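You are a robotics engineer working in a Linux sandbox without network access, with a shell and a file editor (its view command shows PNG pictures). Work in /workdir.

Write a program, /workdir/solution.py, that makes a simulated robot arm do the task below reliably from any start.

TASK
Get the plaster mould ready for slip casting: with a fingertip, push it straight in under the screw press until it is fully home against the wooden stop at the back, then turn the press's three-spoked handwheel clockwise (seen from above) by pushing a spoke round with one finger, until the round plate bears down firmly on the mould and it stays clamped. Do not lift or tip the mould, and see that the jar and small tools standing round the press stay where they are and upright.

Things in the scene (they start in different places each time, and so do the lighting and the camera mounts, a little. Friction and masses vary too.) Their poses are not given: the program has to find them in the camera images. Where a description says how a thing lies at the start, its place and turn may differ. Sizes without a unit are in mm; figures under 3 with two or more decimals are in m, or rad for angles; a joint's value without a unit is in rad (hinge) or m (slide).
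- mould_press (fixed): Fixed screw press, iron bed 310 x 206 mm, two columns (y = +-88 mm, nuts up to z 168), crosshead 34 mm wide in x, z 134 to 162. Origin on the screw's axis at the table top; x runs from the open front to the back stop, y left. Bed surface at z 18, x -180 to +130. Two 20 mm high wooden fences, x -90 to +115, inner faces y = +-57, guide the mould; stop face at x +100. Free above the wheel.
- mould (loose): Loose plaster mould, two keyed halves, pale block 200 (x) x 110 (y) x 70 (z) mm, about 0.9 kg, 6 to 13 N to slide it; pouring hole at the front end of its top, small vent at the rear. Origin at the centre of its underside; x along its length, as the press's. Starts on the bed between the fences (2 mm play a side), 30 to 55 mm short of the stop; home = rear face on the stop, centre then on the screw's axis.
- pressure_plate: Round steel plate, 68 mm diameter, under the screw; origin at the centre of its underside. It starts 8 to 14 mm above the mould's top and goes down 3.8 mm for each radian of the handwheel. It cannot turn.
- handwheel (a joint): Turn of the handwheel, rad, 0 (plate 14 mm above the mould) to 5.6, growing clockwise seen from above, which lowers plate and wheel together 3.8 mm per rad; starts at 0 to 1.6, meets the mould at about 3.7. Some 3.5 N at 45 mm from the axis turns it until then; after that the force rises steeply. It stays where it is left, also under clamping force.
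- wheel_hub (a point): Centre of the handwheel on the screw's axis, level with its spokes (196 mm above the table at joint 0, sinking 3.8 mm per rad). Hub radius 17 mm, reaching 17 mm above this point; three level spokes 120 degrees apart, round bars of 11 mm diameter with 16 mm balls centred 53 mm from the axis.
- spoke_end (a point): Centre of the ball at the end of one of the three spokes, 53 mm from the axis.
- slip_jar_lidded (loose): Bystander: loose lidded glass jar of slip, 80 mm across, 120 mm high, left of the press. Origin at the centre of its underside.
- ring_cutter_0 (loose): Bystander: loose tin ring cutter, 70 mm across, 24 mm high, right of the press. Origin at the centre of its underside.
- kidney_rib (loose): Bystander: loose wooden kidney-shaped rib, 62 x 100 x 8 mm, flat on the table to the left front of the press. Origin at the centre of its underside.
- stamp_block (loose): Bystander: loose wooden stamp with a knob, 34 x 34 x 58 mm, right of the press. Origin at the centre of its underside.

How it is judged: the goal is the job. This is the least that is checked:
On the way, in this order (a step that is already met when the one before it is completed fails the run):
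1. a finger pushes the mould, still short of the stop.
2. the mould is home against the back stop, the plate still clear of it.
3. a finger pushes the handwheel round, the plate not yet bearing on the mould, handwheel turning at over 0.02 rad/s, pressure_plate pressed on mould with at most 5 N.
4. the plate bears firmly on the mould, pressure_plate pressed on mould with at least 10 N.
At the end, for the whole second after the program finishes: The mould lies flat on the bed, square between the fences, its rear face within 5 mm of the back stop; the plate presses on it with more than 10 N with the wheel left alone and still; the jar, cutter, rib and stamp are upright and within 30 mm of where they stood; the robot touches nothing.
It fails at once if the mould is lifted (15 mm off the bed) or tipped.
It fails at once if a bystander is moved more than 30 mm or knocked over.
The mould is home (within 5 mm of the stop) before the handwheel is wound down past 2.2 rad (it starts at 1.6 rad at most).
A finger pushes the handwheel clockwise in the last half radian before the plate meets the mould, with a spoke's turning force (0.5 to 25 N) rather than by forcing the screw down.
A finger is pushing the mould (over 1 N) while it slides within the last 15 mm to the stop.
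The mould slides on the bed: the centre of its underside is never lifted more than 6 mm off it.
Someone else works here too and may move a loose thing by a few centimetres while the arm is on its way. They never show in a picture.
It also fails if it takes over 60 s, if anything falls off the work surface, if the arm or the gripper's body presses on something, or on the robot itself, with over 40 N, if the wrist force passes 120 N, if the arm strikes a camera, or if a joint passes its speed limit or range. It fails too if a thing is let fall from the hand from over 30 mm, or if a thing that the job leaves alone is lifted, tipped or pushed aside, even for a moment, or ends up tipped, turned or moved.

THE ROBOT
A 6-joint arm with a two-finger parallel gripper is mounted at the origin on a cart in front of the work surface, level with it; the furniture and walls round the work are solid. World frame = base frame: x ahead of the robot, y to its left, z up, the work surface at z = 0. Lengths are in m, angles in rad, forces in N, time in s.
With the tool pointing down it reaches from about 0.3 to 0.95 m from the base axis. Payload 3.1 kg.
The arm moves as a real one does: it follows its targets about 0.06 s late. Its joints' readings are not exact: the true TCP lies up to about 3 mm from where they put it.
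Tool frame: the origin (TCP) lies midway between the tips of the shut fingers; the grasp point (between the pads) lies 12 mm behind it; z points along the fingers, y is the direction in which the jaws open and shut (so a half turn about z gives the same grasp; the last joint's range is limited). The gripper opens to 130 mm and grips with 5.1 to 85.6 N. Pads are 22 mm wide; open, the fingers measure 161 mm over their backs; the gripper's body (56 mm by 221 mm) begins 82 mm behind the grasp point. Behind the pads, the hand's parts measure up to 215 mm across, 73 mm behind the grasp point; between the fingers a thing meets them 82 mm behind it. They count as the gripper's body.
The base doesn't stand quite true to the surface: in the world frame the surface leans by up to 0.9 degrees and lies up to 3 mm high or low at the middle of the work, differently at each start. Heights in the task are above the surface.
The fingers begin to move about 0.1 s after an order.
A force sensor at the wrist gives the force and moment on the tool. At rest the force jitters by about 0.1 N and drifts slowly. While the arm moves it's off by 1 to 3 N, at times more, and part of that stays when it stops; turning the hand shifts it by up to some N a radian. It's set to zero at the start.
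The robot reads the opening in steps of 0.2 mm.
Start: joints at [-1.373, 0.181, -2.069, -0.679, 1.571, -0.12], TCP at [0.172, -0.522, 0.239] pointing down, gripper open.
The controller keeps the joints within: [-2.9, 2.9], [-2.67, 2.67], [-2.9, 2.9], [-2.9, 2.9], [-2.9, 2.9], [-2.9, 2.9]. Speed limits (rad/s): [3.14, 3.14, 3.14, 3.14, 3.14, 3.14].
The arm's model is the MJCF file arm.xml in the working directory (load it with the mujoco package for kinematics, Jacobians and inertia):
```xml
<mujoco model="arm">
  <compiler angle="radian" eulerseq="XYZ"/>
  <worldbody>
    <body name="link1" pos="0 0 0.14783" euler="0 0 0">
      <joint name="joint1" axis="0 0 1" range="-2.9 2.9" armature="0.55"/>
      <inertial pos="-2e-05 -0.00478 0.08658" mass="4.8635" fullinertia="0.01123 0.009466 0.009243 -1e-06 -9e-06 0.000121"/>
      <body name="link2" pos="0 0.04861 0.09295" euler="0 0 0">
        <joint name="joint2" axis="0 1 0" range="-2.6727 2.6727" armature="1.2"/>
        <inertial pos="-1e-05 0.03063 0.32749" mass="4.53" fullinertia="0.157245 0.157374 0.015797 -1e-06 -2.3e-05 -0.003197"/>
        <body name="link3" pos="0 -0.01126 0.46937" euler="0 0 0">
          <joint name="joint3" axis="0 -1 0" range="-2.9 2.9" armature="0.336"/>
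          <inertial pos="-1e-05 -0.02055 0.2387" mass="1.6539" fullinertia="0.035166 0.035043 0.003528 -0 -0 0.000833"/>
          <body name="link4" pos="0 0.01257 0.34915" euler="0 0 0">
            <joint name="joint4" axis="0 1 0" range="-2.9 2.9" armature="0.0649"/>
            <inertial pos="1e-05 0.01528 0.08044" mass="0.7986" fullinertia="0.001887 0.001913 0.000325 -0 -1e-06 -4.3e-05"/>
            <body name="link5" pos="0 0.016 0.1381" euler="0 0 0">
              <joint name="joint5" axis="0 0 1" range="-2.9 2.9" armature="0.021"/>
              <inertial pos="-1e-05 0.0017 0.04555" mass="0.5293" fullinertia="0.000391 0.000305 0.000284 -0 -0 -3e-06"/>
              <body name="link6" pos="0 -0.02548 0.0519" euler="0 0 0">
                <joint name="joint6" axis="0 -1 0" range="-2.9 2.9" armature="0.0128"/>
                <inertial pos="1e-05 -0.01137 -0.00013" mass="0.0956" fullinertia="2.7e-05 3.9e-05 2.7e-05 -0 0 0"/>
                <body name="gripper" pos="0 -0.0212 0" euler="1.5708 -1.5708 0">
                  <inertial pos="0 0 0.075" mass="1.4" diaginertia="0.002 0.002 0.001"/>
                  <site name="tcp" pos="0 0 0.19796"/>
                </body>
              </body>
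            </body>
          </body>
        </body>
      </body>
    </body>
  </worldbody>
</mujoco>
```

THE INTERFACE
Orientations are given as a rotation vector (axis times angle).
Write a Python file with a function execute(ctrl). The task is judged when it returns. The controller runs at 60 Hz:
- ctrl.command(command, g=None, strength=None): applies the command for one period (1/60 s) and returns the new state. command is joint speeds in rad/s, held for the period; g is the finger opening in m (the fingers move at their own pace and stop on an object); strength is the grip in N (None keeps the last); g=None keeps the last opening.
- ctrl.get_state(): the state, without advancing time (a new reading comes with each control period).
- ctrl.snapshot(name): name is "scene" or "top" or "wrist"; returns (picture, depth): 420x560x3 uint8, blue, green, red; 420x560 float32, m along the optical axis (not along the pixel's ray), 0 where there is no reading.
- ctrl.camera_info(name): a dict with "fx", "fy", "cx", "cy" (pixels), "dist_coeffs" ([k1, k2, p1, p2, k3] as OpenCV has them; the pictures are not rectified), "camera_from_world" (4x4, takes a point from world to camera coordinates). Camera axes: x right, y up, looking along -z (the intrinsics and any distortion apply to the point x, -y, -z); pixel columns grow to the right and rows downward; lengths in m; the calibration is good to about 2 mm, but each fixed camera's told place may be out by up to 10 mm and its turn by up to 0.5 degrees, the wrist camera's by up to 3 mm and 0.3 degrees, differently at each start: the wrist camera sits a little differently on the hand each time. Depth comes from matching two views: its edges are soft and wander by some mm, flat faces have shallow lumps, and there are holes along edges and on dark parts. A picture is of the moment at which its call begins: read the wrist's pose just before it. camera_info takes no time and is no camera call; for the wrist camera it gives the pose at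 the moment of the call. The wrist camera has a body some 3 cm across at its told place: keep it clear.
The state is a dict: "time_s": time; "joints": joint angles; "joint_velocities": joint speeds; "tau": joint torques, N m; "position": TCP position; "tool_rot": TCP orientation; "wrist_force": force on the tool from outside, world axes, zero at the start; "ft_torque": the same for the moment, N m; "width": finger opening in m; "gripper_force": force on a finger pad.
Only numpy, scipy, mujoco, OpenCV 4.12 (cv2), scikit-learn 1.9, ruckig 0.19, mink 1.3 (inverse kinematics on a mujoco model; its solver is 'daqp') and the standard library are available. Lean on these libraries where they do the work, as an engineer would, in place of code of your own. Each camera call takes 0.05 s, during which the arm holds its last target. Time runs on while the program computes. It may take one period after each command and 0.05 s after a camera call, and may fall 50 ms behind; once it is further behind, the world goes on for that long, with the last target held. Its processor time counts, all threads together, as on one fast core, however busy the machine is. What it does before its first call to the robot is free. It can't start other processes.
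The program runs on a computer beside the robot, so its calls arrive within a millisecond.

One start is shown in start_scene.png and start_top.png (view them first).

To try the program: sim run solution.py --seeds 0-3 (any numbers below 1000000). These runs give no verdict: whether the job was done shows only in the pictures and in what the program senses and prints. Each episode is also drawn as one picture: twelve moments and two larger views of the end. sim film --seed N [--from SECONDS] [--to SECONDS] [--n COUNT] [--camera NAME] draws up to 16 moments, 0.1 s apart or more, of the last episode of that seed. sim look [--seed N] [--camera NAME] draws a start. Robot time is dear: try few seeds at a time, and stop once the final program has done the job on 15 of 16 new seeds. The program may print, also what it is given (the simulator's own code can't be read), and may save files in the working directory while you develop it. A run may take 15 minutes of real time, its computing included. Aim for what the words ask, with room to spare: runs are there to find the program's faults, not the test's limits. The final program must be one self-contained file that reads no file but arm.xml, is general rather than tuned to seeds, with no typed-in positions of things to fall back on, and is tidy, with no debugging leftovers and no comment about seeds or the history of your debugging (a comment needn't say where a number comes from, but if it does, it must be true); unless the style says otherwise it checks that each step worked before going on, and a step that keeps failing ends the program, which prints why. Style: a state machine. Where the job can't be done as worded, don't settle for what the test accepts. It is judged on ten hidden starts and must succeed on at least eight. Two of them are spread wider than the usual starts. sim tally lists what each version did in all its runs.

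View /workdir/start_scene.png

View /workdir/start_top.png

```bash
cd /workdir; ls -la; cat arm.xml; sim --help; nproc; python -V
```

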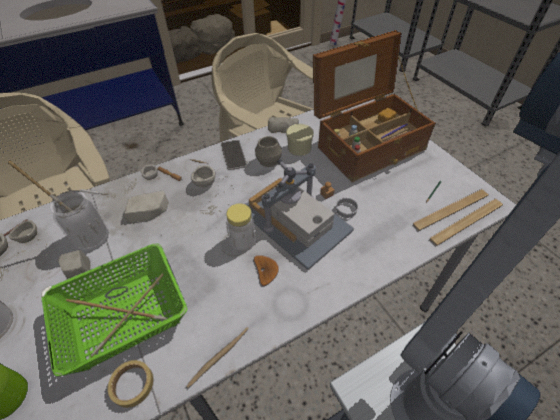

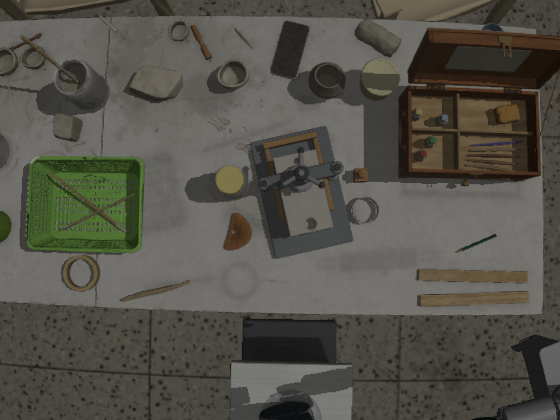

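```text
total 740
drwxr-xr-x  3 agent agent   4096 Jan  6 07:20 .
drwxr-xr-x 23 root  root    4096 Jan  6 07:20 ..
-rw-r--r--  1 agent agent   2080 Jan  1  1970 arm.xml
drwxr-xr-x  2 agent agent   4096 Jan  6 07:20 pics
-rw-r--r--  1 agent agent 416838 Jan  1  1970 start_scene.png
-rw-r--r--  1 agent agent 322920 Jan  1  1970 start_top.png
<mujoco model="arm">
  <compiler angle="radian" eulerseq="XYZ"/>
  <worldbody>
    <body name="link1" pos="0 0 0.14783" euler="0 0 0">
      <joint name="joint1" axis="0 0 1" range="-2.9 2.9" armature="0.55"/>
      <inertial pos="-2e-05 -0.00478 0.08658" mass="4.8635" fullinertia="0.01123 0.009466 0.009243 -1e-06 -9e-06 0.000121"/>
      <body name="link2" pos="0 0.04861 0.09295" euler="0 0 0">
        <joint name="joint2" axis="0 1 0" range="-2.6727 2.6727" armature="1.2"/>
        <inertial pos="-1e-05 0.03063 0.32749" mass="4.53" fullinertia="0.157245 0.157374 0.015797 -1e-06 -2.3e-05 -0.003197"/>
        <body name="link3" pos="0 -0.01126 0.46937" euler="0 0 0">
          <joint name="joint3" axis="0 -1 0" range="-2.9 2.9" armature="0.336"/>
          <inertial pos="-1e-05 -0.02055 0.2387" mass="1.6539" fullinertia="0.035166 0.035043 0.003528 -0 -0 0.000833"/>
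          <body name="link4" pos="0 0.01257 0.34915" euler="0 0 0">
            <joint name="joint4" axis="0 1 0" range="-2.9 2.9" armature="0.0649"/>
            <inertial pos="1e-05 0.01528 0.08044" mass="0.7986" fullinertia="0.001887 0.001913 0.000325 -0 -1e-06 -4.3e-05"/>
            <body name="link5" pos="0 0.016 0.1381" euler="0 0 0">
              <joint name="joint5" axis="0 0 1" range="-2.9 2.9" armature="0.021"/>
              <inertial pos="-1e-05 0.0017 0.04555" mass="0.5293" fullinertia="0.000391 0.000305 0.000284 -0 -0 -3e-06"/>
              <body name="link6" pos="0 -0.02548 0.0519" euler="0 0 0">
                <joint name="joint6" axis="0 -1 0" range="-2.9 2.9" armature="0.0128"/>
                <inertial pos="1e-05 -0.01137 -0.00013" mass="0.0956" fullinertia="2.7e-05 3.9e-05 2.7e-05 -0 0 0"/>
                <body name="gripper" pos="0 -0.0212 0" euler="1.5708 -1.5708 0">
                  <inertial pos="0 0 0.075" mass="1.4" diaginertia="0.002 0.002 0.001"/>
                  <site name="tcp" pos="0 0 0.19796"/>
                </body>
              </body>
            </body>
          </body>
        </body>
      </body>
    </body>
  </worldbody>
</mujoco>usage: sim [-h] {run,look,film,tally} ...

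positional arguments:
  {run,look,film,tally}

options:
  -h, --help            show this help message and exit
4
Python 3.13.15
```

```bash
cd /workdir; for c in run look film tally; do sim $c --help; done; for s in 1 2 3 4 5 6; do sim look --seed $s --camera top; done; ls pics
```

```text
usage: sim run [-h] [--seeds SEEDS] [--film] program

positional arguments:
  program

options:
  -h, --help     show this help message and exit
  --seeds SEEDS
  --film
usage: sim look [-h] [--seed SEED] [--camera CAMERA]

options:
  -h, --help       show this help message and exit
  --seed SEED
  --camera CAMERA
usage: sim film [-h] [--seed SEED] [--from START] [--to STOP] [--n N]
                [--camera CAMERA]

options:
  -h, --help       show this help message and exit
  --seed SEED
  --from START
  --to STOP
  --n N
  --camera CAMERA
usage: sim tally [-h] [program]

positional arguments:
  program

options:
  -h, --help  show this help message and exit
picture: /workdir/pics/look_1.png
picture: /workdir/pics/look_2.png
picture: /workdir/pics/look_3.png
picture: /workdir/pics/look_4.png
picture: /workdir/pics/look_5.png
picture: /workdir/pics/look_6.png
look_1.png
look_2.png
look_3.png
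look_4.png
look_5.png
look_6.png
```

```bash
cd /workdir; python -c "
import cv2,numpy as np
I=[cv2.imread(f'pics/look_{i}.png') for i in range(1,7)]
print(I[0].shape)
cv2.imwrite('pics/m.png',np.vstack([np.hstack(I[:3]),np.hstack(I[3:])]))"
```

View /workdir/pics/m.png

```text
(420, 560, 3)
```

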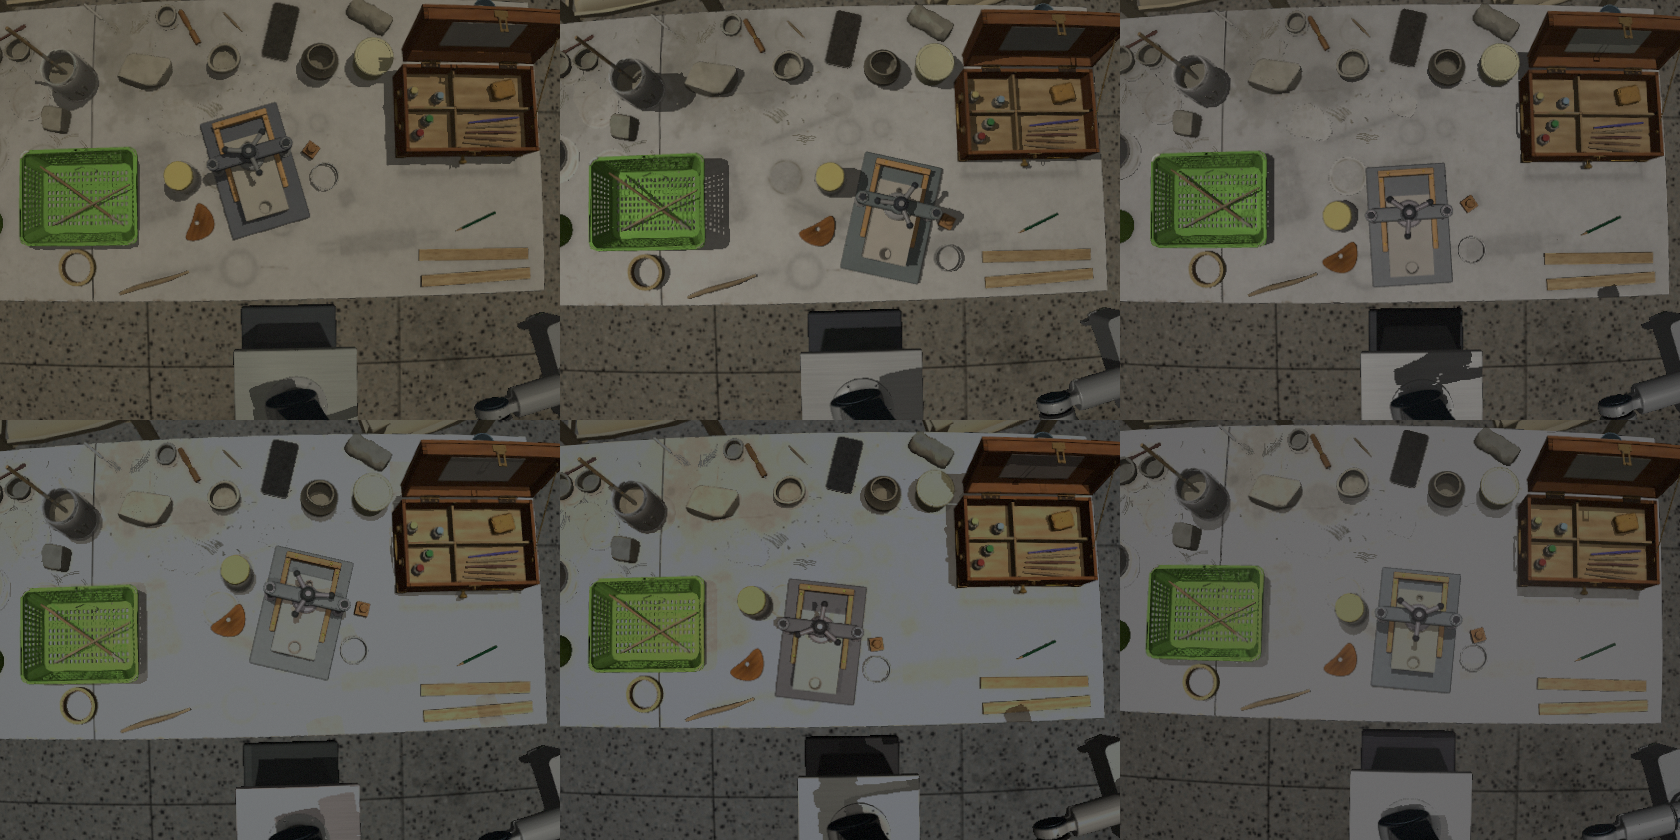

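```bash
cd /workdir; mkdir -p dev; cat > dev/probe0.py <<'E'
import numpy as np, pickle
def execute(ctrl):
    np.set_printoptions(precision=4,suppress=True)
    s=ctrl.get_state(); print(s)
    d={'state':s}
    for n in ('top','scene','wrist'):
        i=ctrl.camera_info(n); d[n]=(i,)+tuple(ctrl.snapshot(n)); print(n,i,np.linalg.inv(i['camera_from_world']))
    pickle.dump(d,open('/workdir/dev/p0.pkl','wb'))
E
sim run dev/probe0.py --seeds 1
```

```text
seed 1: ran (1.45 s)
  peaks (forces smoothed over 0.04 s; joint_speed as a share of its limit): {'wrist_N': 0.02, 'joint_speed': 0.0}
  printed:
    {'time_s': 0.0, 'joints': array([-1.3746,  0.1848, -2.0694, -0.6768,  1.5681, -0.1201]), 'joint_velocities': array([-0.0002,  0.0003, -0.0006,  0.0002,  0.0012,  0.001 ]), 'tau': array([  0.2755, -21.9653,  18.5096,  -4.4454,   0.1021,   0.0114]), 'position': array([ 0.1703, -0.5222,  0.2358]), 'tool_rot': array([-2.5416,  1.8424,  0.0105]), 'wrist_force': array([0., 0., 0.]), 'ft_torque': array([0.0081, 0.0054, 0.0031]), 'gripper_force': 0.0, 'width': 0.130416}
    top {'fx': 567.9266193953802, 'fy': 567.9266193953802, 'cx': 278.73103405684066, 'cy': 201.2790786616419, 'dist_coeffs': array([-0.18,  0.  ,  0.  ,  0.  ,  0.  ]), 'camera_from_world': array([[-0.0191, -0.9998,  0.004 ,  0.0572],
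           [ 0.9993, -0.019 ,  0.033 , -0.5241],
           [-0.0329,  0.0047,  0.9994, -1.4373],
           [ 0.    ,  0.    ,  0.    ,  1.    ]])} [[-0.0191  0.9993 -0.0329  0.4775]
     [-0.9998 -0.019   0.0047  0.054 ]
     [ 0.004   0.033   0.9994  1.4536]
     [ 0.      0.      0.      1.    ]]
    scene {'fx': 366.16421535590564, 'fy': 366.16421535590564, 'cx': 279.1821095773724, 'cy': 204.83136915333955, 'dist_coeffs': array([0.0039, 0.    , 0.    , 0.    , 0.    ]), 'camera_from_world': array([[-0.5187, -0.855 ,  0.0008,  0.3464],
           [ 0.6705, -0.4061,  0.6209, -0.4351],
           [-0.5305,  0.3226,  0.7839, -0.824 ],
           [ 0.    ,  0.    ,  0.    ,  1.    ]])} [[-0.5187  0.6705 -0.5305  0.0343]
     [-0.855  -0.4061  0.3226  0.3853]
     [ 0.0008  0.6209  0.7839  0.9158]
     [ 0.      0.      0.      1.    ]]
    wrist {'fx': 368.9797995410766, 'fy': 368.9797995410766, 'cx': 280.27605922945, 'cy': 211.86292171365199, 'dist_coeffs': array([-0.0657,  0.    ,  0.    ,  0.    ,  0.    ]), 'camera_from_world': array([[-0.9504, -0.311 ,  0.0016,  0.0062],
           [ 0.302 , -0.9244, -0.233 , -0.504 ],
           [ 0.0739, -0.2209,  0.9725, -0.5461],
           [ 0.    ,  0.    ,  0.    ,  1.    ]])} [[-0.9504  0.302   0.0739  0.1985]
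     [-0.311  -0.9244 -0.2209 -0.5846]
     [ 0.0016 -0.233   0.9725  0.4136]
     [ 0.      0.      0.      1.    ]]
1 run
```

```bash
cd /workdir; cat > dev/a.py <<'E'
import pickle,numpy as np,cv2,mujoco
from scipy.spatial.transform import Rotation as R
np.set_printoptions(precision=4,suppress=True)
d=pickle.load(open('dev/p0.pkl','rb'));s=d['state']
T=np.eye(4);T[:3,:3]=R.from_rotvec(s['tool_rot']).as_matrix();T[:3,3]=s['position']
print(T);print(np.linalg.inv(T)@np.linalg.inv(d['wrist'][0]['camera_from_world']))
m=mujoco.MjModel.from_xml_path('arm.xml');D=mujoco.MjData(m);D.qpos[:]=s['joints'];mujoco.mj_forward(m,D);print(D.site_xpos,D.site_xmat.reshape(3,3))
def cloud(i,dep):
    v,u=np.mgrid[:420,:560];K=np.array([[i['fx'],0,i['cx']],[0,i['fy'],i['cy']],[0,0,1]])
    n=cv2.undistortPoints(np.stack([u,v],-1).reshape(-1,1,2).astype(np.float32),K,i['dist_coeffs']).reshape(420,560,2)
    P=np.stack([n[...,0]*dep,-n[...,1]*dep,-dep],-1);W=np.linalg.inv(i['camera_from_world'])
    return P@W[:3,:3].T+W[:3,3]
o=[]
for n in('top','scene','wrist'):
    i,im,dep=d[n];P=cloud(i,dep);z=cv2.applyColorMap(np.clip((P[...,2]+.02)/.26*255,0,255).astype(np.uint8),cv2.COLORMAP_TURBO);z[dep==0]=0
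    o.append(np.vstack([im,z]))
cv2.imwrite('pics/m.png',np.hstack(o))
E
python dev/a.py
```

View /workdir/pics/m.png

```text
[[ 0.3111 -0.9504 -0.0039  0.1703]
 [-0.9504 -0.3111  0.0059 -0.5222]
 [-0.0069  0.0019 -1.      0.2358]
 [ 0.      0.      0.      1.    ]]
[[-0.0001  0.9741  0.2263  0.0669]
 [ 1.      0.0001  0.0003 -0.007 ]
 [ 0.0003  0.2263 -0.9741 -0.1783]
 [ 0.      0.      0.      1.    ]]
[[ 0.1703 -0.5222  0.2358]] [[ 0.3111 -0.9504 -0.0039]
 [-0.9504 -0.3111  0.0059]
 [-0.0069  0.0019 -1.    ]]
```

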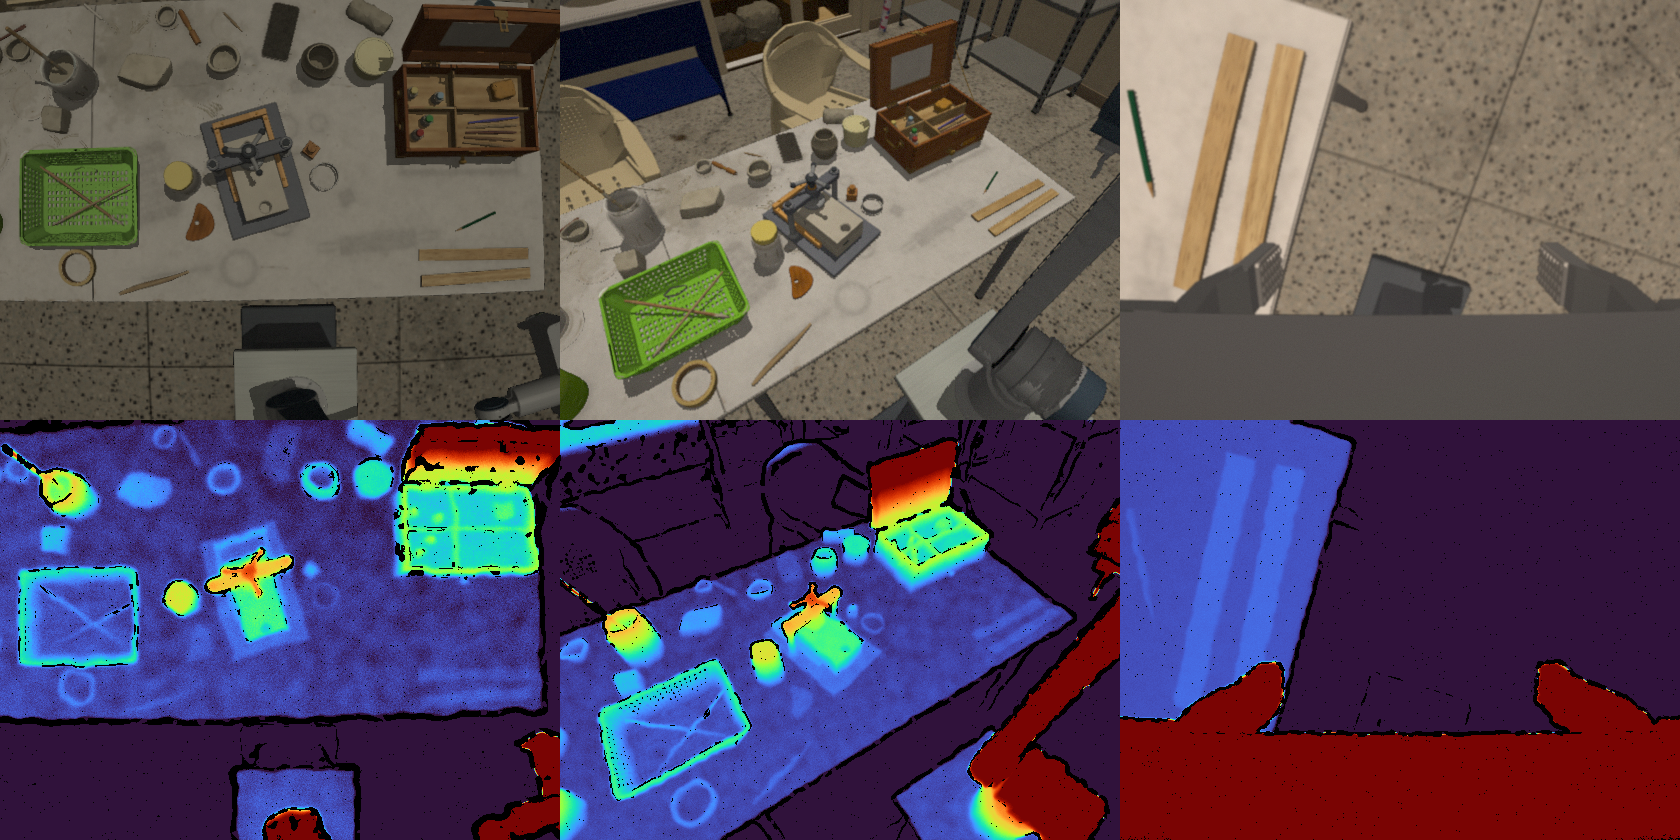

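```bash
cd /workdir; cat >> dev/a.py <<'E'
i,im,dep=d['top'];P=cloud(i,dep)
for uv in [(248,153),(268,216),(290,165),(280,290),(280,400)]: print(uv,P[uv[1],uv[0]])
E
python dev/a.py | tail -5; for s in $(seq 7 22); do sim look --seed $s --camera top >/dev/null; done; python -c "
import cv2,numpy as np
I=[cv2.imread(f'pics/look_{i}.png')[60:400,120:440] for i in range(7,23)]
cv2.imwrite('pics/m.png',np.vstack([np.hstack(I[k*4:k*4+4]) for k in range(4)]))"
```

View /workdir/pics/m.png

```text
(248, 153) [0.6274 0.1143 0.1987]
(268, 216) [0.4881 0.0751 0.0191]
(290, 165) [0.617  0.0167 0.0105]
(280, 290) [ 0.2981  0.0483 -0.001 ]
(280, 400) [0.0894 0.0538 0.2461]
```

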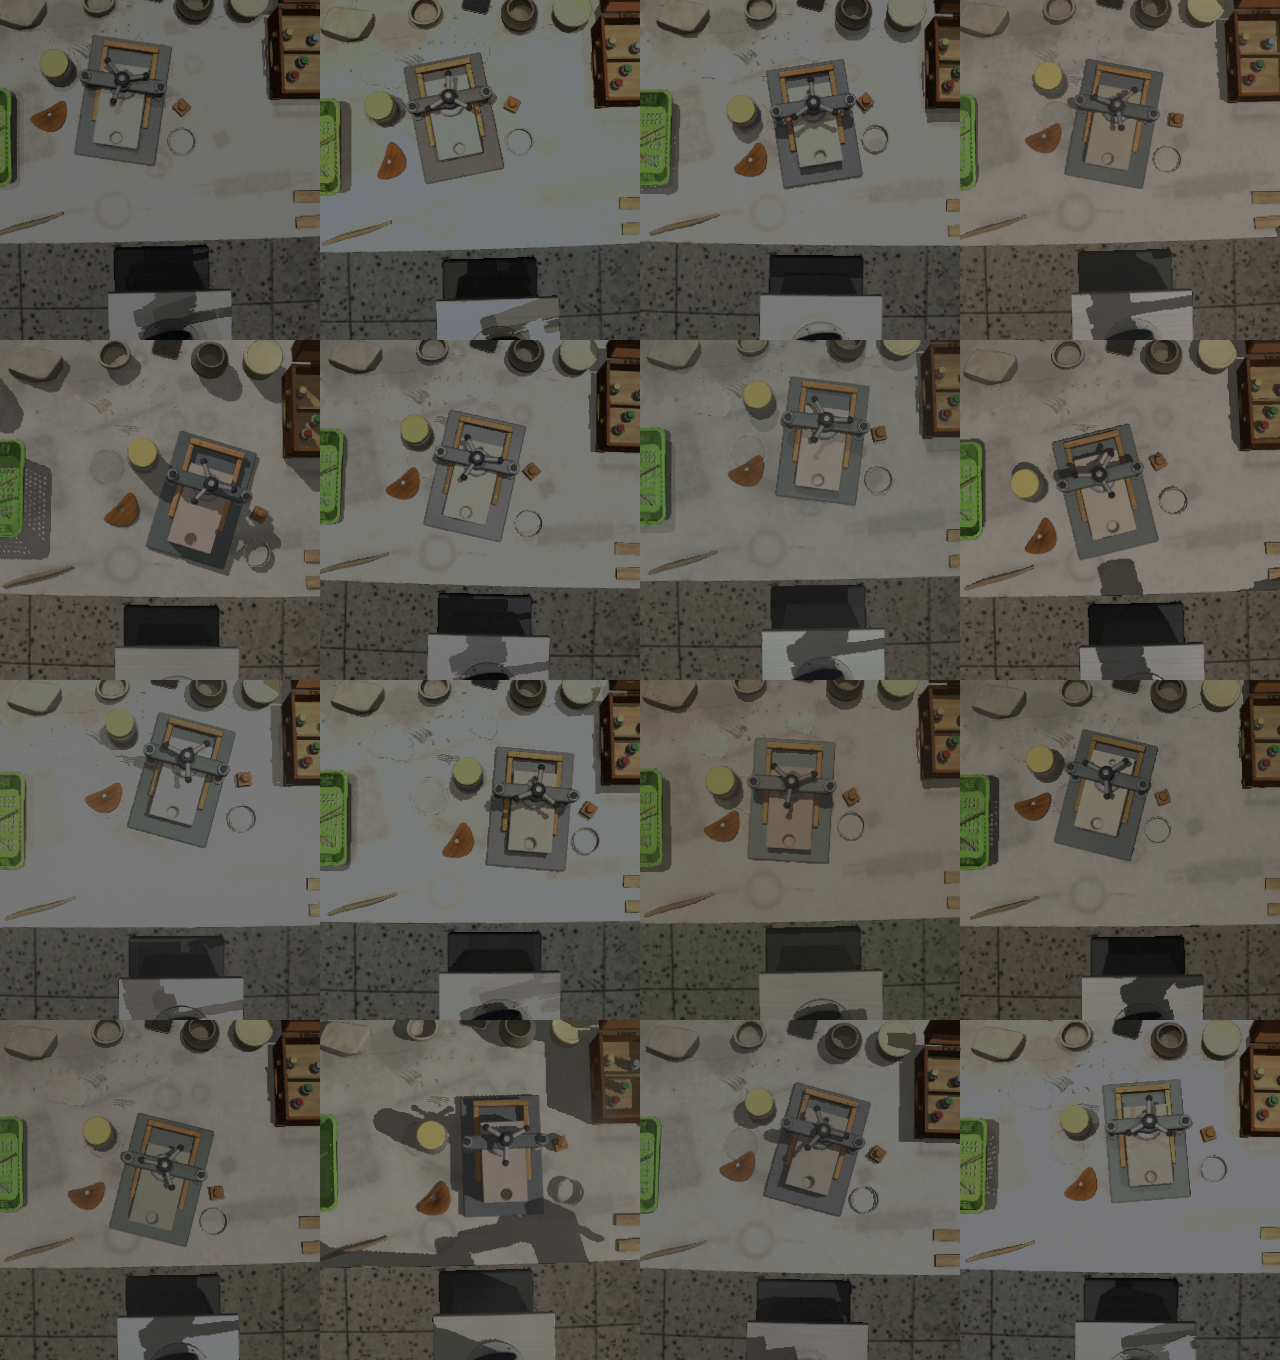

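```bash
cd /workdir; cat > dev/base.py <<'E'
import cv2
import mujoco
import numpy as np
from ruckig import InputParameter, Ruckig, Trajectory
from scipy.optimize import least_squares
from scipy.spatial.transform import Rotation

DT = 1 / 60
class Arm:
    def __init__(self):
        self.model = mujoco.MjModel.from_xml_path("arm.xml")
        self.data = mujoco.MjData(self.model)
    def fk(self,q):
        self.data.qpos[:]=q; mujoco.mj_kinematics(self.model,self.data)
        return self.data.site_xpos[0].copy(), self.data.site_xmat[0].reshape(3,3).copy()
    def ik(self,p,R,q):
        q=np.array(q,float); J=np.zeros((6,6))
        for _ in range(100):
            p0,R0=self.fk(q); e=np.r_[p-p0,Rotation.from_matrix(R@R0.T).as_rotvec()]
            if np.abs(e).max()<1e-6: return q
            mujoco.mj_comPos(self.model,self.data); mujoco.mj_jacSite(self.model,self.data,J[:3],J[3:],0)
            dq=np.linalg.solve(J.T@J+1e-6*np.eye(6),J.T@e); q+=dq*min(1,0.3/np.abs(dq).max())
        return None
def down(yaw,tilt=0):
    return Rotation.from_euler('ZYX',[yaw,tilt,np.pi]).as_matrix()
def cloud(i,dep):
    v,u=np.mgrid[:420,:560];K=np.array([[i['fx'],0,i['cx']],[0,i['fy'],i['cy']],[0,0,1]])
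    n=cv2.undistortPoints(np.stack([u,v],-1).reshape(-1,1,2).astype(np.float32),K,i['dist_coeffs']).reshape(420,560,2)
    P=np.stack([n[...,0]*dep,-n[...,1]*dep,-dep],-1);W=np.linalg.inv(i['camera_from_world'])
    return P@W[:3,:3].T+W[:3,3]
def coarse(i,dep):
    P=cloud(i,dep)[dep>0]
    P=P[(P[:,0]>0.25)&(P[:,0]<0.95)&(abs(P[:,1])<0.45)&(P[:,2]>-0.04)]
    T=P[P[:,2]<0.03][::20]; A=np.c_[T[:,:2],np.ones(len(T))]
    pl=least_squares(lambda c:A@c-T[:,2],[0,0,0],jac=lambda c:A,loss='cauchy',f_scale=0.003).x
    h=P[:,2]-P[:,:2]@pl[:2]-pl[2]
    c=0.005; H=np.zeros((141,181),np.float32); o=np.argsort(h)
    H[((P[o,0]-.25)/c+.5).astype(int),((P[o,1]+.45)/c+.5).astype(int)]=h[o]
    best=(9e9,)
    g=np.arange(-42,43)*c; X,Y=np.meshgrid(g,g,indexing='ij')
    for yaw in np.radians(np.arange(-60,61,3)):
        x=X*np.cos(yaw)+Y*np.sin(yaw); y=-X*np.sin(yaw)+Y*np.cos(yaw)
        m=((x>-.18)&(x<.13)&(abs(y)<.103)).astype(np.float32); t=m*0.022
        t[(x>-.142)&(x<.058)&(abs(y)<.055)]=.088; t[(abs(x)<.017)&(abs(y)<.103)]=.162; t[np.hypot(x,y)<.02]=.2
        Hp=np.pad(H,42)
        r=cv2.matchTemplate(Hp,t,cv2.TM_SQDIFF,mask=m)/m.sum()
        k=np.unravel_index(r.argmin(),r.shape)
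        if r[k]<best[0]: best=(r[k],.25+k[0]*c,-.45+k[1]*c,yaw)
    return best,pl
E
cat > dev/b.py <<'E'
import sys,time,pickle;sys.path.insert(0,'dev')
from base import *
np.set_printoptions(precision=3,suppress=True)
d=pickle.load(open('dev/p0.pkl','rb'));t=time.time();print(coarse(d['top'][0],d['top'][2]),time.time()-t)
a=Arm()
for x in(.46,.5,.58,.7):
  for y,yaw in((0,0),(.15,-.45),(-.15,.45)):
    c=np.array([x,y,0]);u=np.array([np.cos(yaw),np.sin(yaw),0])
    print(x,y,'look',a.ik(c-.09*u+[0,0,.33],down(yaw),[0,.1,-1.9,-.4,1.57,0]),'pre',a.ik(c-.185*u+[0,0,.04],down(yaw+np.pi,.35),[0,.5,-2.,1.8,-1.57,0]),'end',a.ik(c-.105*u+[0,0,.04],down(yaw+np.pi,.35),[0,.5,-2.,1.8,-1.57,0]),'up',a.ik(c-.185*u+[0,0,.30],down(yaw+np.pi,.35),[0,.5,-2.,1.8,-1.57,0]))
print(down(np.pi,.35))
E
python dev/b.py
```

```text
((np.float32(0.00074254913), np.float64(0.635), np.float64(0.11500000000000005), np.float64(0.3141592653589793)), array([-0.014,  0.006,  0.002])) 0.3303864002227783
0.46 0 look [-0.179 -0.343 -2.229 -0.315  1.571 -0.179] pre [-0.352  0.497 -2.247  1.638 -1.689 -0.332] end [-0.246  0.588 -2.006  1.778 -1.654 -0.231] up [-0.352  0.065 -1.85   2.467 -1.689 -0.332]
0.46 0.15 look [ 0.307 -0.209 -2.147 -0.367  1.571  0.757] pre [ 0.694  0.757 -1.762  2.043 -1.253  1.12 ] end [ 0.497  0.772 -1.673  2.057 -1.289  0.917] up [ 0.694  0.428 -1.463  2.672 -1.253  1.12 ]
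0.46 -0.15 look [-0.619 -0.209 -2.147 -0.367  1.571 -1.069] pre [-1.079  0.806 -1.762  2.13  -1.92  -1.526] end [-0.854  0.812 -1.67   2.135 -1.908 -1.287] up [-1.079  0.451 -1.504  2.743 -1.92  -1.526]
0.5 0 look [-0.161 -0.242 -2.169 -0.356  1.571 -0.161] pre [-0.289  0.541 -2.127  1.708 -1.669 -0.273] end [-0.214  0.639 -1.882  1.849 -1.644 -0.201] up [-0.289  0.15  -1.748  2.478 -1.669 -0.273]
0.5 0.15 look [ 0.28  -0.125 -2.083 -0.387  1.571  0.73 ] pre [ 0.624  0.785 -1.672  2.083 -1.265  1.047] end [ 0.449  0.813 -1.561  2.114 -1.299  0.868] up [ 0.624  0.479 -1.367  2.694 -1.265  1.047]
0.5 -0.15 look [-0.568 -0.125 -2.083 -0.387  1.571 -1.018] pre [-0.981  0.827 -1.671  2.164 -1.917 -1.422] end [-0.777  0.847 -1.557  2.186 -1.9   -1.207] up [-0.981  0.499 -1.402  2.76  -1.917 -1.422]
0.58 0 look [-0.135 -0.057 -2.024 -0.396  1.571 -0.135] pre [-0.214  0.639 -1.882  1.849 -1.644 -0.201] end [-0.169  0.751 -1.617  1.999 -1.629 -0.159] up [-0.214  0.317 -1.523  2.529 -1.644 -0.201]
0.58 0.15 look [ 0.238  0.038 -1.931 -0.398  1.571  0.688] pre [ 0.515  0.861 -1.46   2.186 -1.285  0.935] end [ 0.375  0.917 -1.302  2.251 -1.316  0.794] up [ 0.515  0.606 -1.132  2.769 -1.285  0.935]
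0.58 -0.15 look [-0.486  0.038 -1.931 -0.398  1.571 -0.936] pre [-0.822  0.893 -1.455  2.257 -1.905 -1.254] end [-0.656  0.943 -1.296  2.312 -1.882 -1.08 ] up [-0.822  0.621 -1.16   2.825 -1.905 -1.254]
0.7 0 look [-0.108  0.195 -1.747 -0.371  1.571 -0.108] pre [-0.154  0.814 -1.472  2.08  -1.623 -0.144] end [-0.129  0.958 -1.141  2.265 -1.615 -0.122] up [-0.154  0.581 -1.101  2.684 -1.623 -0.144]
0.7 0.15 look [ 0.195  0.27  -1.646 -0.346  1.571  0.645] pre [ 0.403  1.035 -1.032  2.41  -1.31   0.822] end [ 0.299  1.149 -0.754  2.548 -1.335  0.718] up [ 0.403  0.885 -0.581  3.01  -1.31   0.822]
0.7 -0.15 look [-0.399  0.27  -1.646 -0.346  1.571 -0.849] pre [-0.653  1.057 -1.024  2.467 -1.882 -1.077] end [-0.527  1.168 -0.743  2.599 -1.859 -0.948] up [-0.653  0.891 -0.608  3.05  -1.882 -1.077]
[[-0.939  0.     0.343]
 [ 0.     1.     0.   ]
 [-0.343  0.    -0.939]]
```

```bash
cd /workdir; cp dev/base.py dev/probe1.py; cat >> dev/probe1.py <<'E'
import pickle,os
def execute(ctrl):
    np.set_printoptions(precision=4,suppress=True)
    a=Arm(); log=[]; D={}
    S={'q':ctrl.get_state()['joints'].copy()}
    def step(q):
        s=ctrl.command((q-S['q'])/DT,g=0.0); S['q']=q; log.append(np.r_[s['time_s'],q,s['joints'],s['wrist_force'],s['position']]); return s
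    def hold(t):
        for _ in range(int(t*60)): step(S['q'])
    def joint(q):
        i=InputParameter(6); i.current_position=S['q']; i.target_position=q; i.max_velocity=[1.2,1,1,1.6,1.8,1.8]; i.max_acceleration=[2.5]*6; i.max_jerk=[12]*6
        T=Trajectory(6); Ruckig(6).calculate(i,T)
        for t in np.arange(DT,T.duration+DT,DT): step(np.array(T.at_time(min(t,T.duration))[0]))
    def snap(k,n):
        s=ctrl.get_state(); i=ctrl.camera_info(n); D[k]=(i,)+tuple(ctrl.snapshot(n))+(s,)
    snap('top','top'); (sc,x,y,yaw),pl=coarse(D['top'][0],D['top'][2]); print(sc,x,y,yaw,pl); D['c']=(x,y,yaw,pl)
    c=np.array([x,y,0]);u=np.array([np.cos(yaw),np.sin(yaw),0])
    joint(np.r_[-1.0,0.0,-1.85,-0.28,1.571,-.12])
    ql=a.ik(c-.085*u+[0,0,.31],down(yaw),[0,.1,-1.9,-.4,1.57,0]); joint(ql); hold(.4); snap('look','wrist'); print(ctrl.get_state()['joints']-ql)
    qf=np.r_[np.arctan2(y,x)-.2,.21,-1.77,2.38,-1.571,0]
    joint(qf)
    qh=a.ik(c-.195*u+[0,0,.14],down(yaw+np.pi,.40),qf); print(qh); joint(qh); hold(.4); snap('hover','wrist'); print(ctrl.get_state()['joints']-qh)
    joint(qf); joint(ql); hold(.3); snap('look2','wrist')
    D['log']=np.array(log)
    pickle.dump(D,open('/workdir/dev/p1_%d.pkl'%round(x*1000),'wb'))
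E
sim run dev/probe1.py --seeds 3,1; ls dev pics
```

```text
seed 3: ran (12.74 s, 0.17 s of it while the program computed)
  peaks (forces smoothed over 0.04 s; joint_speed as a share of its limit): {'wrist_N': 3.9, 'joint_speed': 0.64}
  printed:
    0.0007287226 0.505 0.020000000000000018 0.05235987755982989 [ 0.0135 -0.0007 -0.0098]
    [-0.0008 -0.0046  0.0043 -0.0023 -0.0025 -0.    ]
    [-0.289   0.3043 -2.0766  1.9523 -1.7015 -0.3162]
    [-0.0013 -0.0037  0.0043 -0.0023 -0.0024 -0.0009]
seed 1: ran (12.77 s, 0.13 s of it while the program computed)
  peaks (forces smoothed over 0.04 s; joint_speed as a share of its limit): {'wrist_N': 2.96, 'joint_speed': 0.63}
  printed:
    0.00074254913 0.635 0.11500000000000005 0.3141592653589793 [-0.0139  0.0056  0.002 ]
    [ 0.002  -0.0041  0.0002 -0.0024  0.     -0.    ]
    [-0.1139  0.5584 -1.6411  2.1457 -1.7331 -0.3978]
    [ 0.0009 -0.0033  0.0004 -0.0024  0.003  -0.0005]
seed 1 drawn, picture: /workdir/pics/film_3_1.png
seed 3 drawn, picture: /workdir/pics/film_3_3.png
2 run
dev:
a.py
b.py
base.py
p0.pkl
p1_505.pkl
p1_635.pkl
probe0.py
probe1.py

pics:
film_3_1.png
film_3_3.png
look_1.png
look_10.png
look_11.png
look_12.png
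look_13.png
look_14.png
look_15.png
look_16.png
look_17.png
look_18.png
look_19.png
look_2.png
look_20.png
look_21.png
look_22.png
look_3.png
look_4.png
look_5.png
look_6.png
look_7.png
look_8.png
look_9.png
m.png
```

View /workdir/pics/film_3_3.png

```bash
cd /workdir; cat > dev/c.py <<'E'
import sys,pickle;sys.path.insert(0,'dev')
from base import *
np.set_printoptions(precision=4,suppress=True,linewidth=150)
rows=[]
for f in('505','635'):
    D=pickle.load(open(f'dev/p1_{f}.pkl','rb'))
    o=[]
    for k in('look','hover'):
        i,im,dep,s=D[k];P=cloud(i,dep);z=cv2.applyColorMap(np.clip((P[...,2]+.02)/.26*255,0,255).astype(np.uint8),cv2.COLORMAP_TURBO);z[dep==0]=0
        o+=[im,z]
    rows.append(np.hstack(o))
    L=D['log'];print(np.c_[L[::40,0],L[::40,7:13]-L[::40,1:7],L[::40,13:16]])
cv2.imwrite('pics/m.png',np.vstack(rows))
E
python dev/c.py
```

View /workdir/pics/m.png

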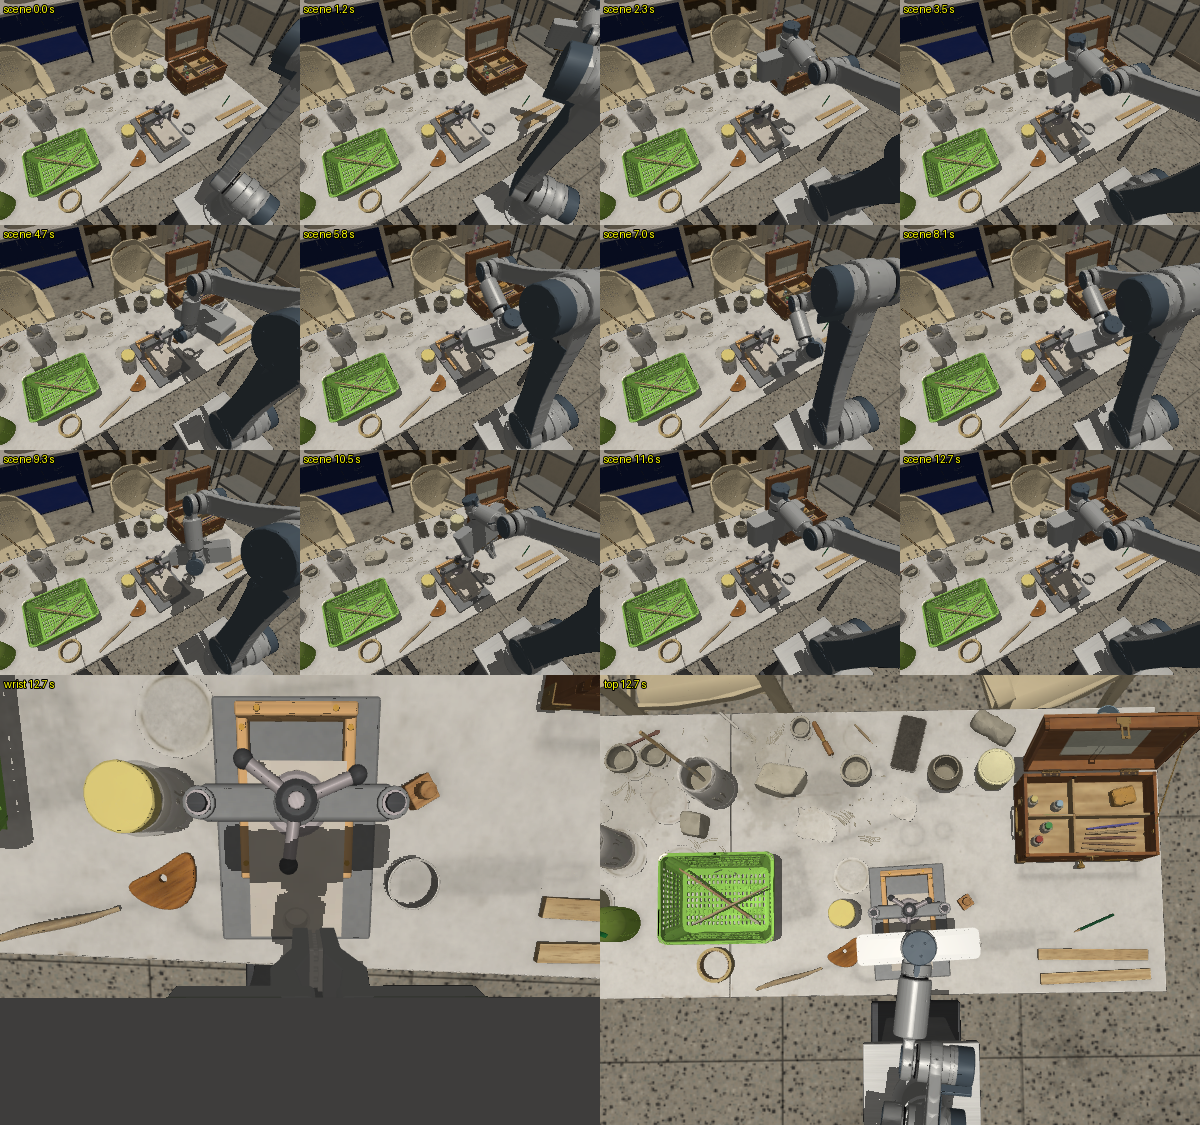

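```text
[[ 0.2417 -0.     -0.      0.     -0.      0.     -0.     -0.2514  0.0002  0.2356]
 [ 0.9083 -0.0289  0.0093 -0.0136 -0.0344  0.0006  0.001   2.7291  3.5    -1.1885]
 [ 1.575  -0.0272  0.0044  0.0218  0.0056 -0.0074  0.0024 -1.7469 -2.4554  1.1202]
 [ 2.2417 -0.0436  0.0036  0.0218  0.0061 -0.0008  0.0024  1.9545  1.3026  1.2534]
 [ 2.9083 -0.0007 -0.0046  0.0047 -0.002  -0.0023  0.     -0.4045 -0.2449 -0.3508]
 [ 3.625  -0.0007 -0.0125 -0.0066 -0.0466  0.0389 -0.004   0.6881 -0.4862  0.5607]
 [ 4.2917 -0.0039 -0.0122 -0.0068 -0.0778  0.0847 -0.0036  1.327  -0.3114  0.9699]
 [ 4.9583 -0.0039 -0.0122 -0.0062 -0.0809  0.0779 -0.0051 -0.0984  0.0542 -0.8797]
 [ 5.625  -0.0007 -0.0122 -0.0056 -0.0229  0.0066 -0.0053 -0.4253 -0.0125  0.7885]
 [ 6.2917  0.0062 -0.0091  0.0282  0.0348  0.0087  0.0235 -1.1806  0.7344  0.0724]
 [ 6.9583 -0.0034 -0.0037  0.0051 -0.0018 -0.0012 -0.0013 -0.1659 -0.1356 -0.0482]
 [ 7.675  -0.0106  0.0026 -0.0178 -0.028  -0.0107 -0.0199 -0.6557 -1.5406 -0.6719]
 [ 8.3417 -0.0025 -0.0013  0.0003 -0.0062 -0.0057 -0.0004 -0.1192 -1.244   1.2428]
 [ 9.0083 -0.0015  0.0036  0.0142  0.0555 -0.0599  0.0045  1.1064 -0.8131 -0.9878]
 [ 9.675  -0.0039  0.0036  0.0143  0.0749 -0.0901  0.0038 -0.9907 -2.5838  1.2407]
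 [10.3417 -0.0047  0.0036  0.0138  0.0759 -0.078   0.0052 -0.6674 -0.8778 -1.7417]
 [11.0083 -0.0015 -0.0019  0.0084  0.0058 -0.0036  0.0039 -0.3543  0.2687 -0.0359]]
[[ 0.2    -0.      0.      0.     -0.     -0.     -0.     -0.0344 -0.0146 -0.0583]
 [ 0.8667 -0.0277  0.0094 -0.0143 -0.0344  0.0015 -0.0001 -0.0691  0.4645 -1.7993]
 [ 1.5333 -0.0241 -0.009   0.0046  0.0062 -0.0003  0.006  -1.8426 -0.4186  0.094 ]
 [ 2.2    -0.0555 -0.0085  0.0047  0.0059  0.0006  0.0063  3.2098  2.7762 -2.6455]
 [ 2.8667  0.0025 -0.0041  0.0008 -0.0017  0.0021 -0.      0.1877  1.1529  0.1839]
 [ 3.5833  0.0027 -0.006  -0.0051 -0.0306  0.0291 -0.0059  0.181   0.7961 -0.9527]
 [ 4.25    0.0018 -0.0057 -0.0056 -0.0784  0.0913 -0.0048 -0.2201 -1.3638 -1.922 ]
 [ 4.9167 -0.0006 -0.0059 -0.0047 -0.0814  0.085  -0.0059 -1.3388  0.9401 -1.2751]
 [ 5.5833  0.0026 -0.0061 -0.0045 -0.0389  0.029  -0.0069 -0.2771  1.3188 -0.7152]
 [ 6.25    0.0071 -0.0273 -0.0073  0.0148  0.0163  0.0246 -1.296   1.8132  2.1389]
 [ 6.9167 -0.0004 -0.0037 -0.0007 -0.0009  0.0068  0.0009 -0.634   0.6548 -1.0991]
 [ 7.6333 -0.0047  0.0101  0.0099 -0.017  -0.0066 -0.0121 -0.5804 -0.255  -1.7814]
 [ 8.3     0.      0.0016  0.0079 -0.0107 -0.0053 -0.0039 -3.092   1.7976  2.0737]
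 [ 8.9667  0.0004 -0.0018  0.0026  0.0472 -0.0467  0.0066 -2.172  -0.4349 -0.6769]
 [ 9.6333 -0.0015 -0.0015  0.0026  0.0734 -0.0858  0.0054 -1.4098 -0.1911 -0.4139]
 [10.3    -0.0029 -0.0012  0.0021  0.0769 -0.0775  0.007   3.6608 -1.9765 -0.5281]
 [10.9667  0.0004 -0.0015  0.0028  0.0119 -0.003   0.0068  0.5364  1.4595  1.7747]]
```

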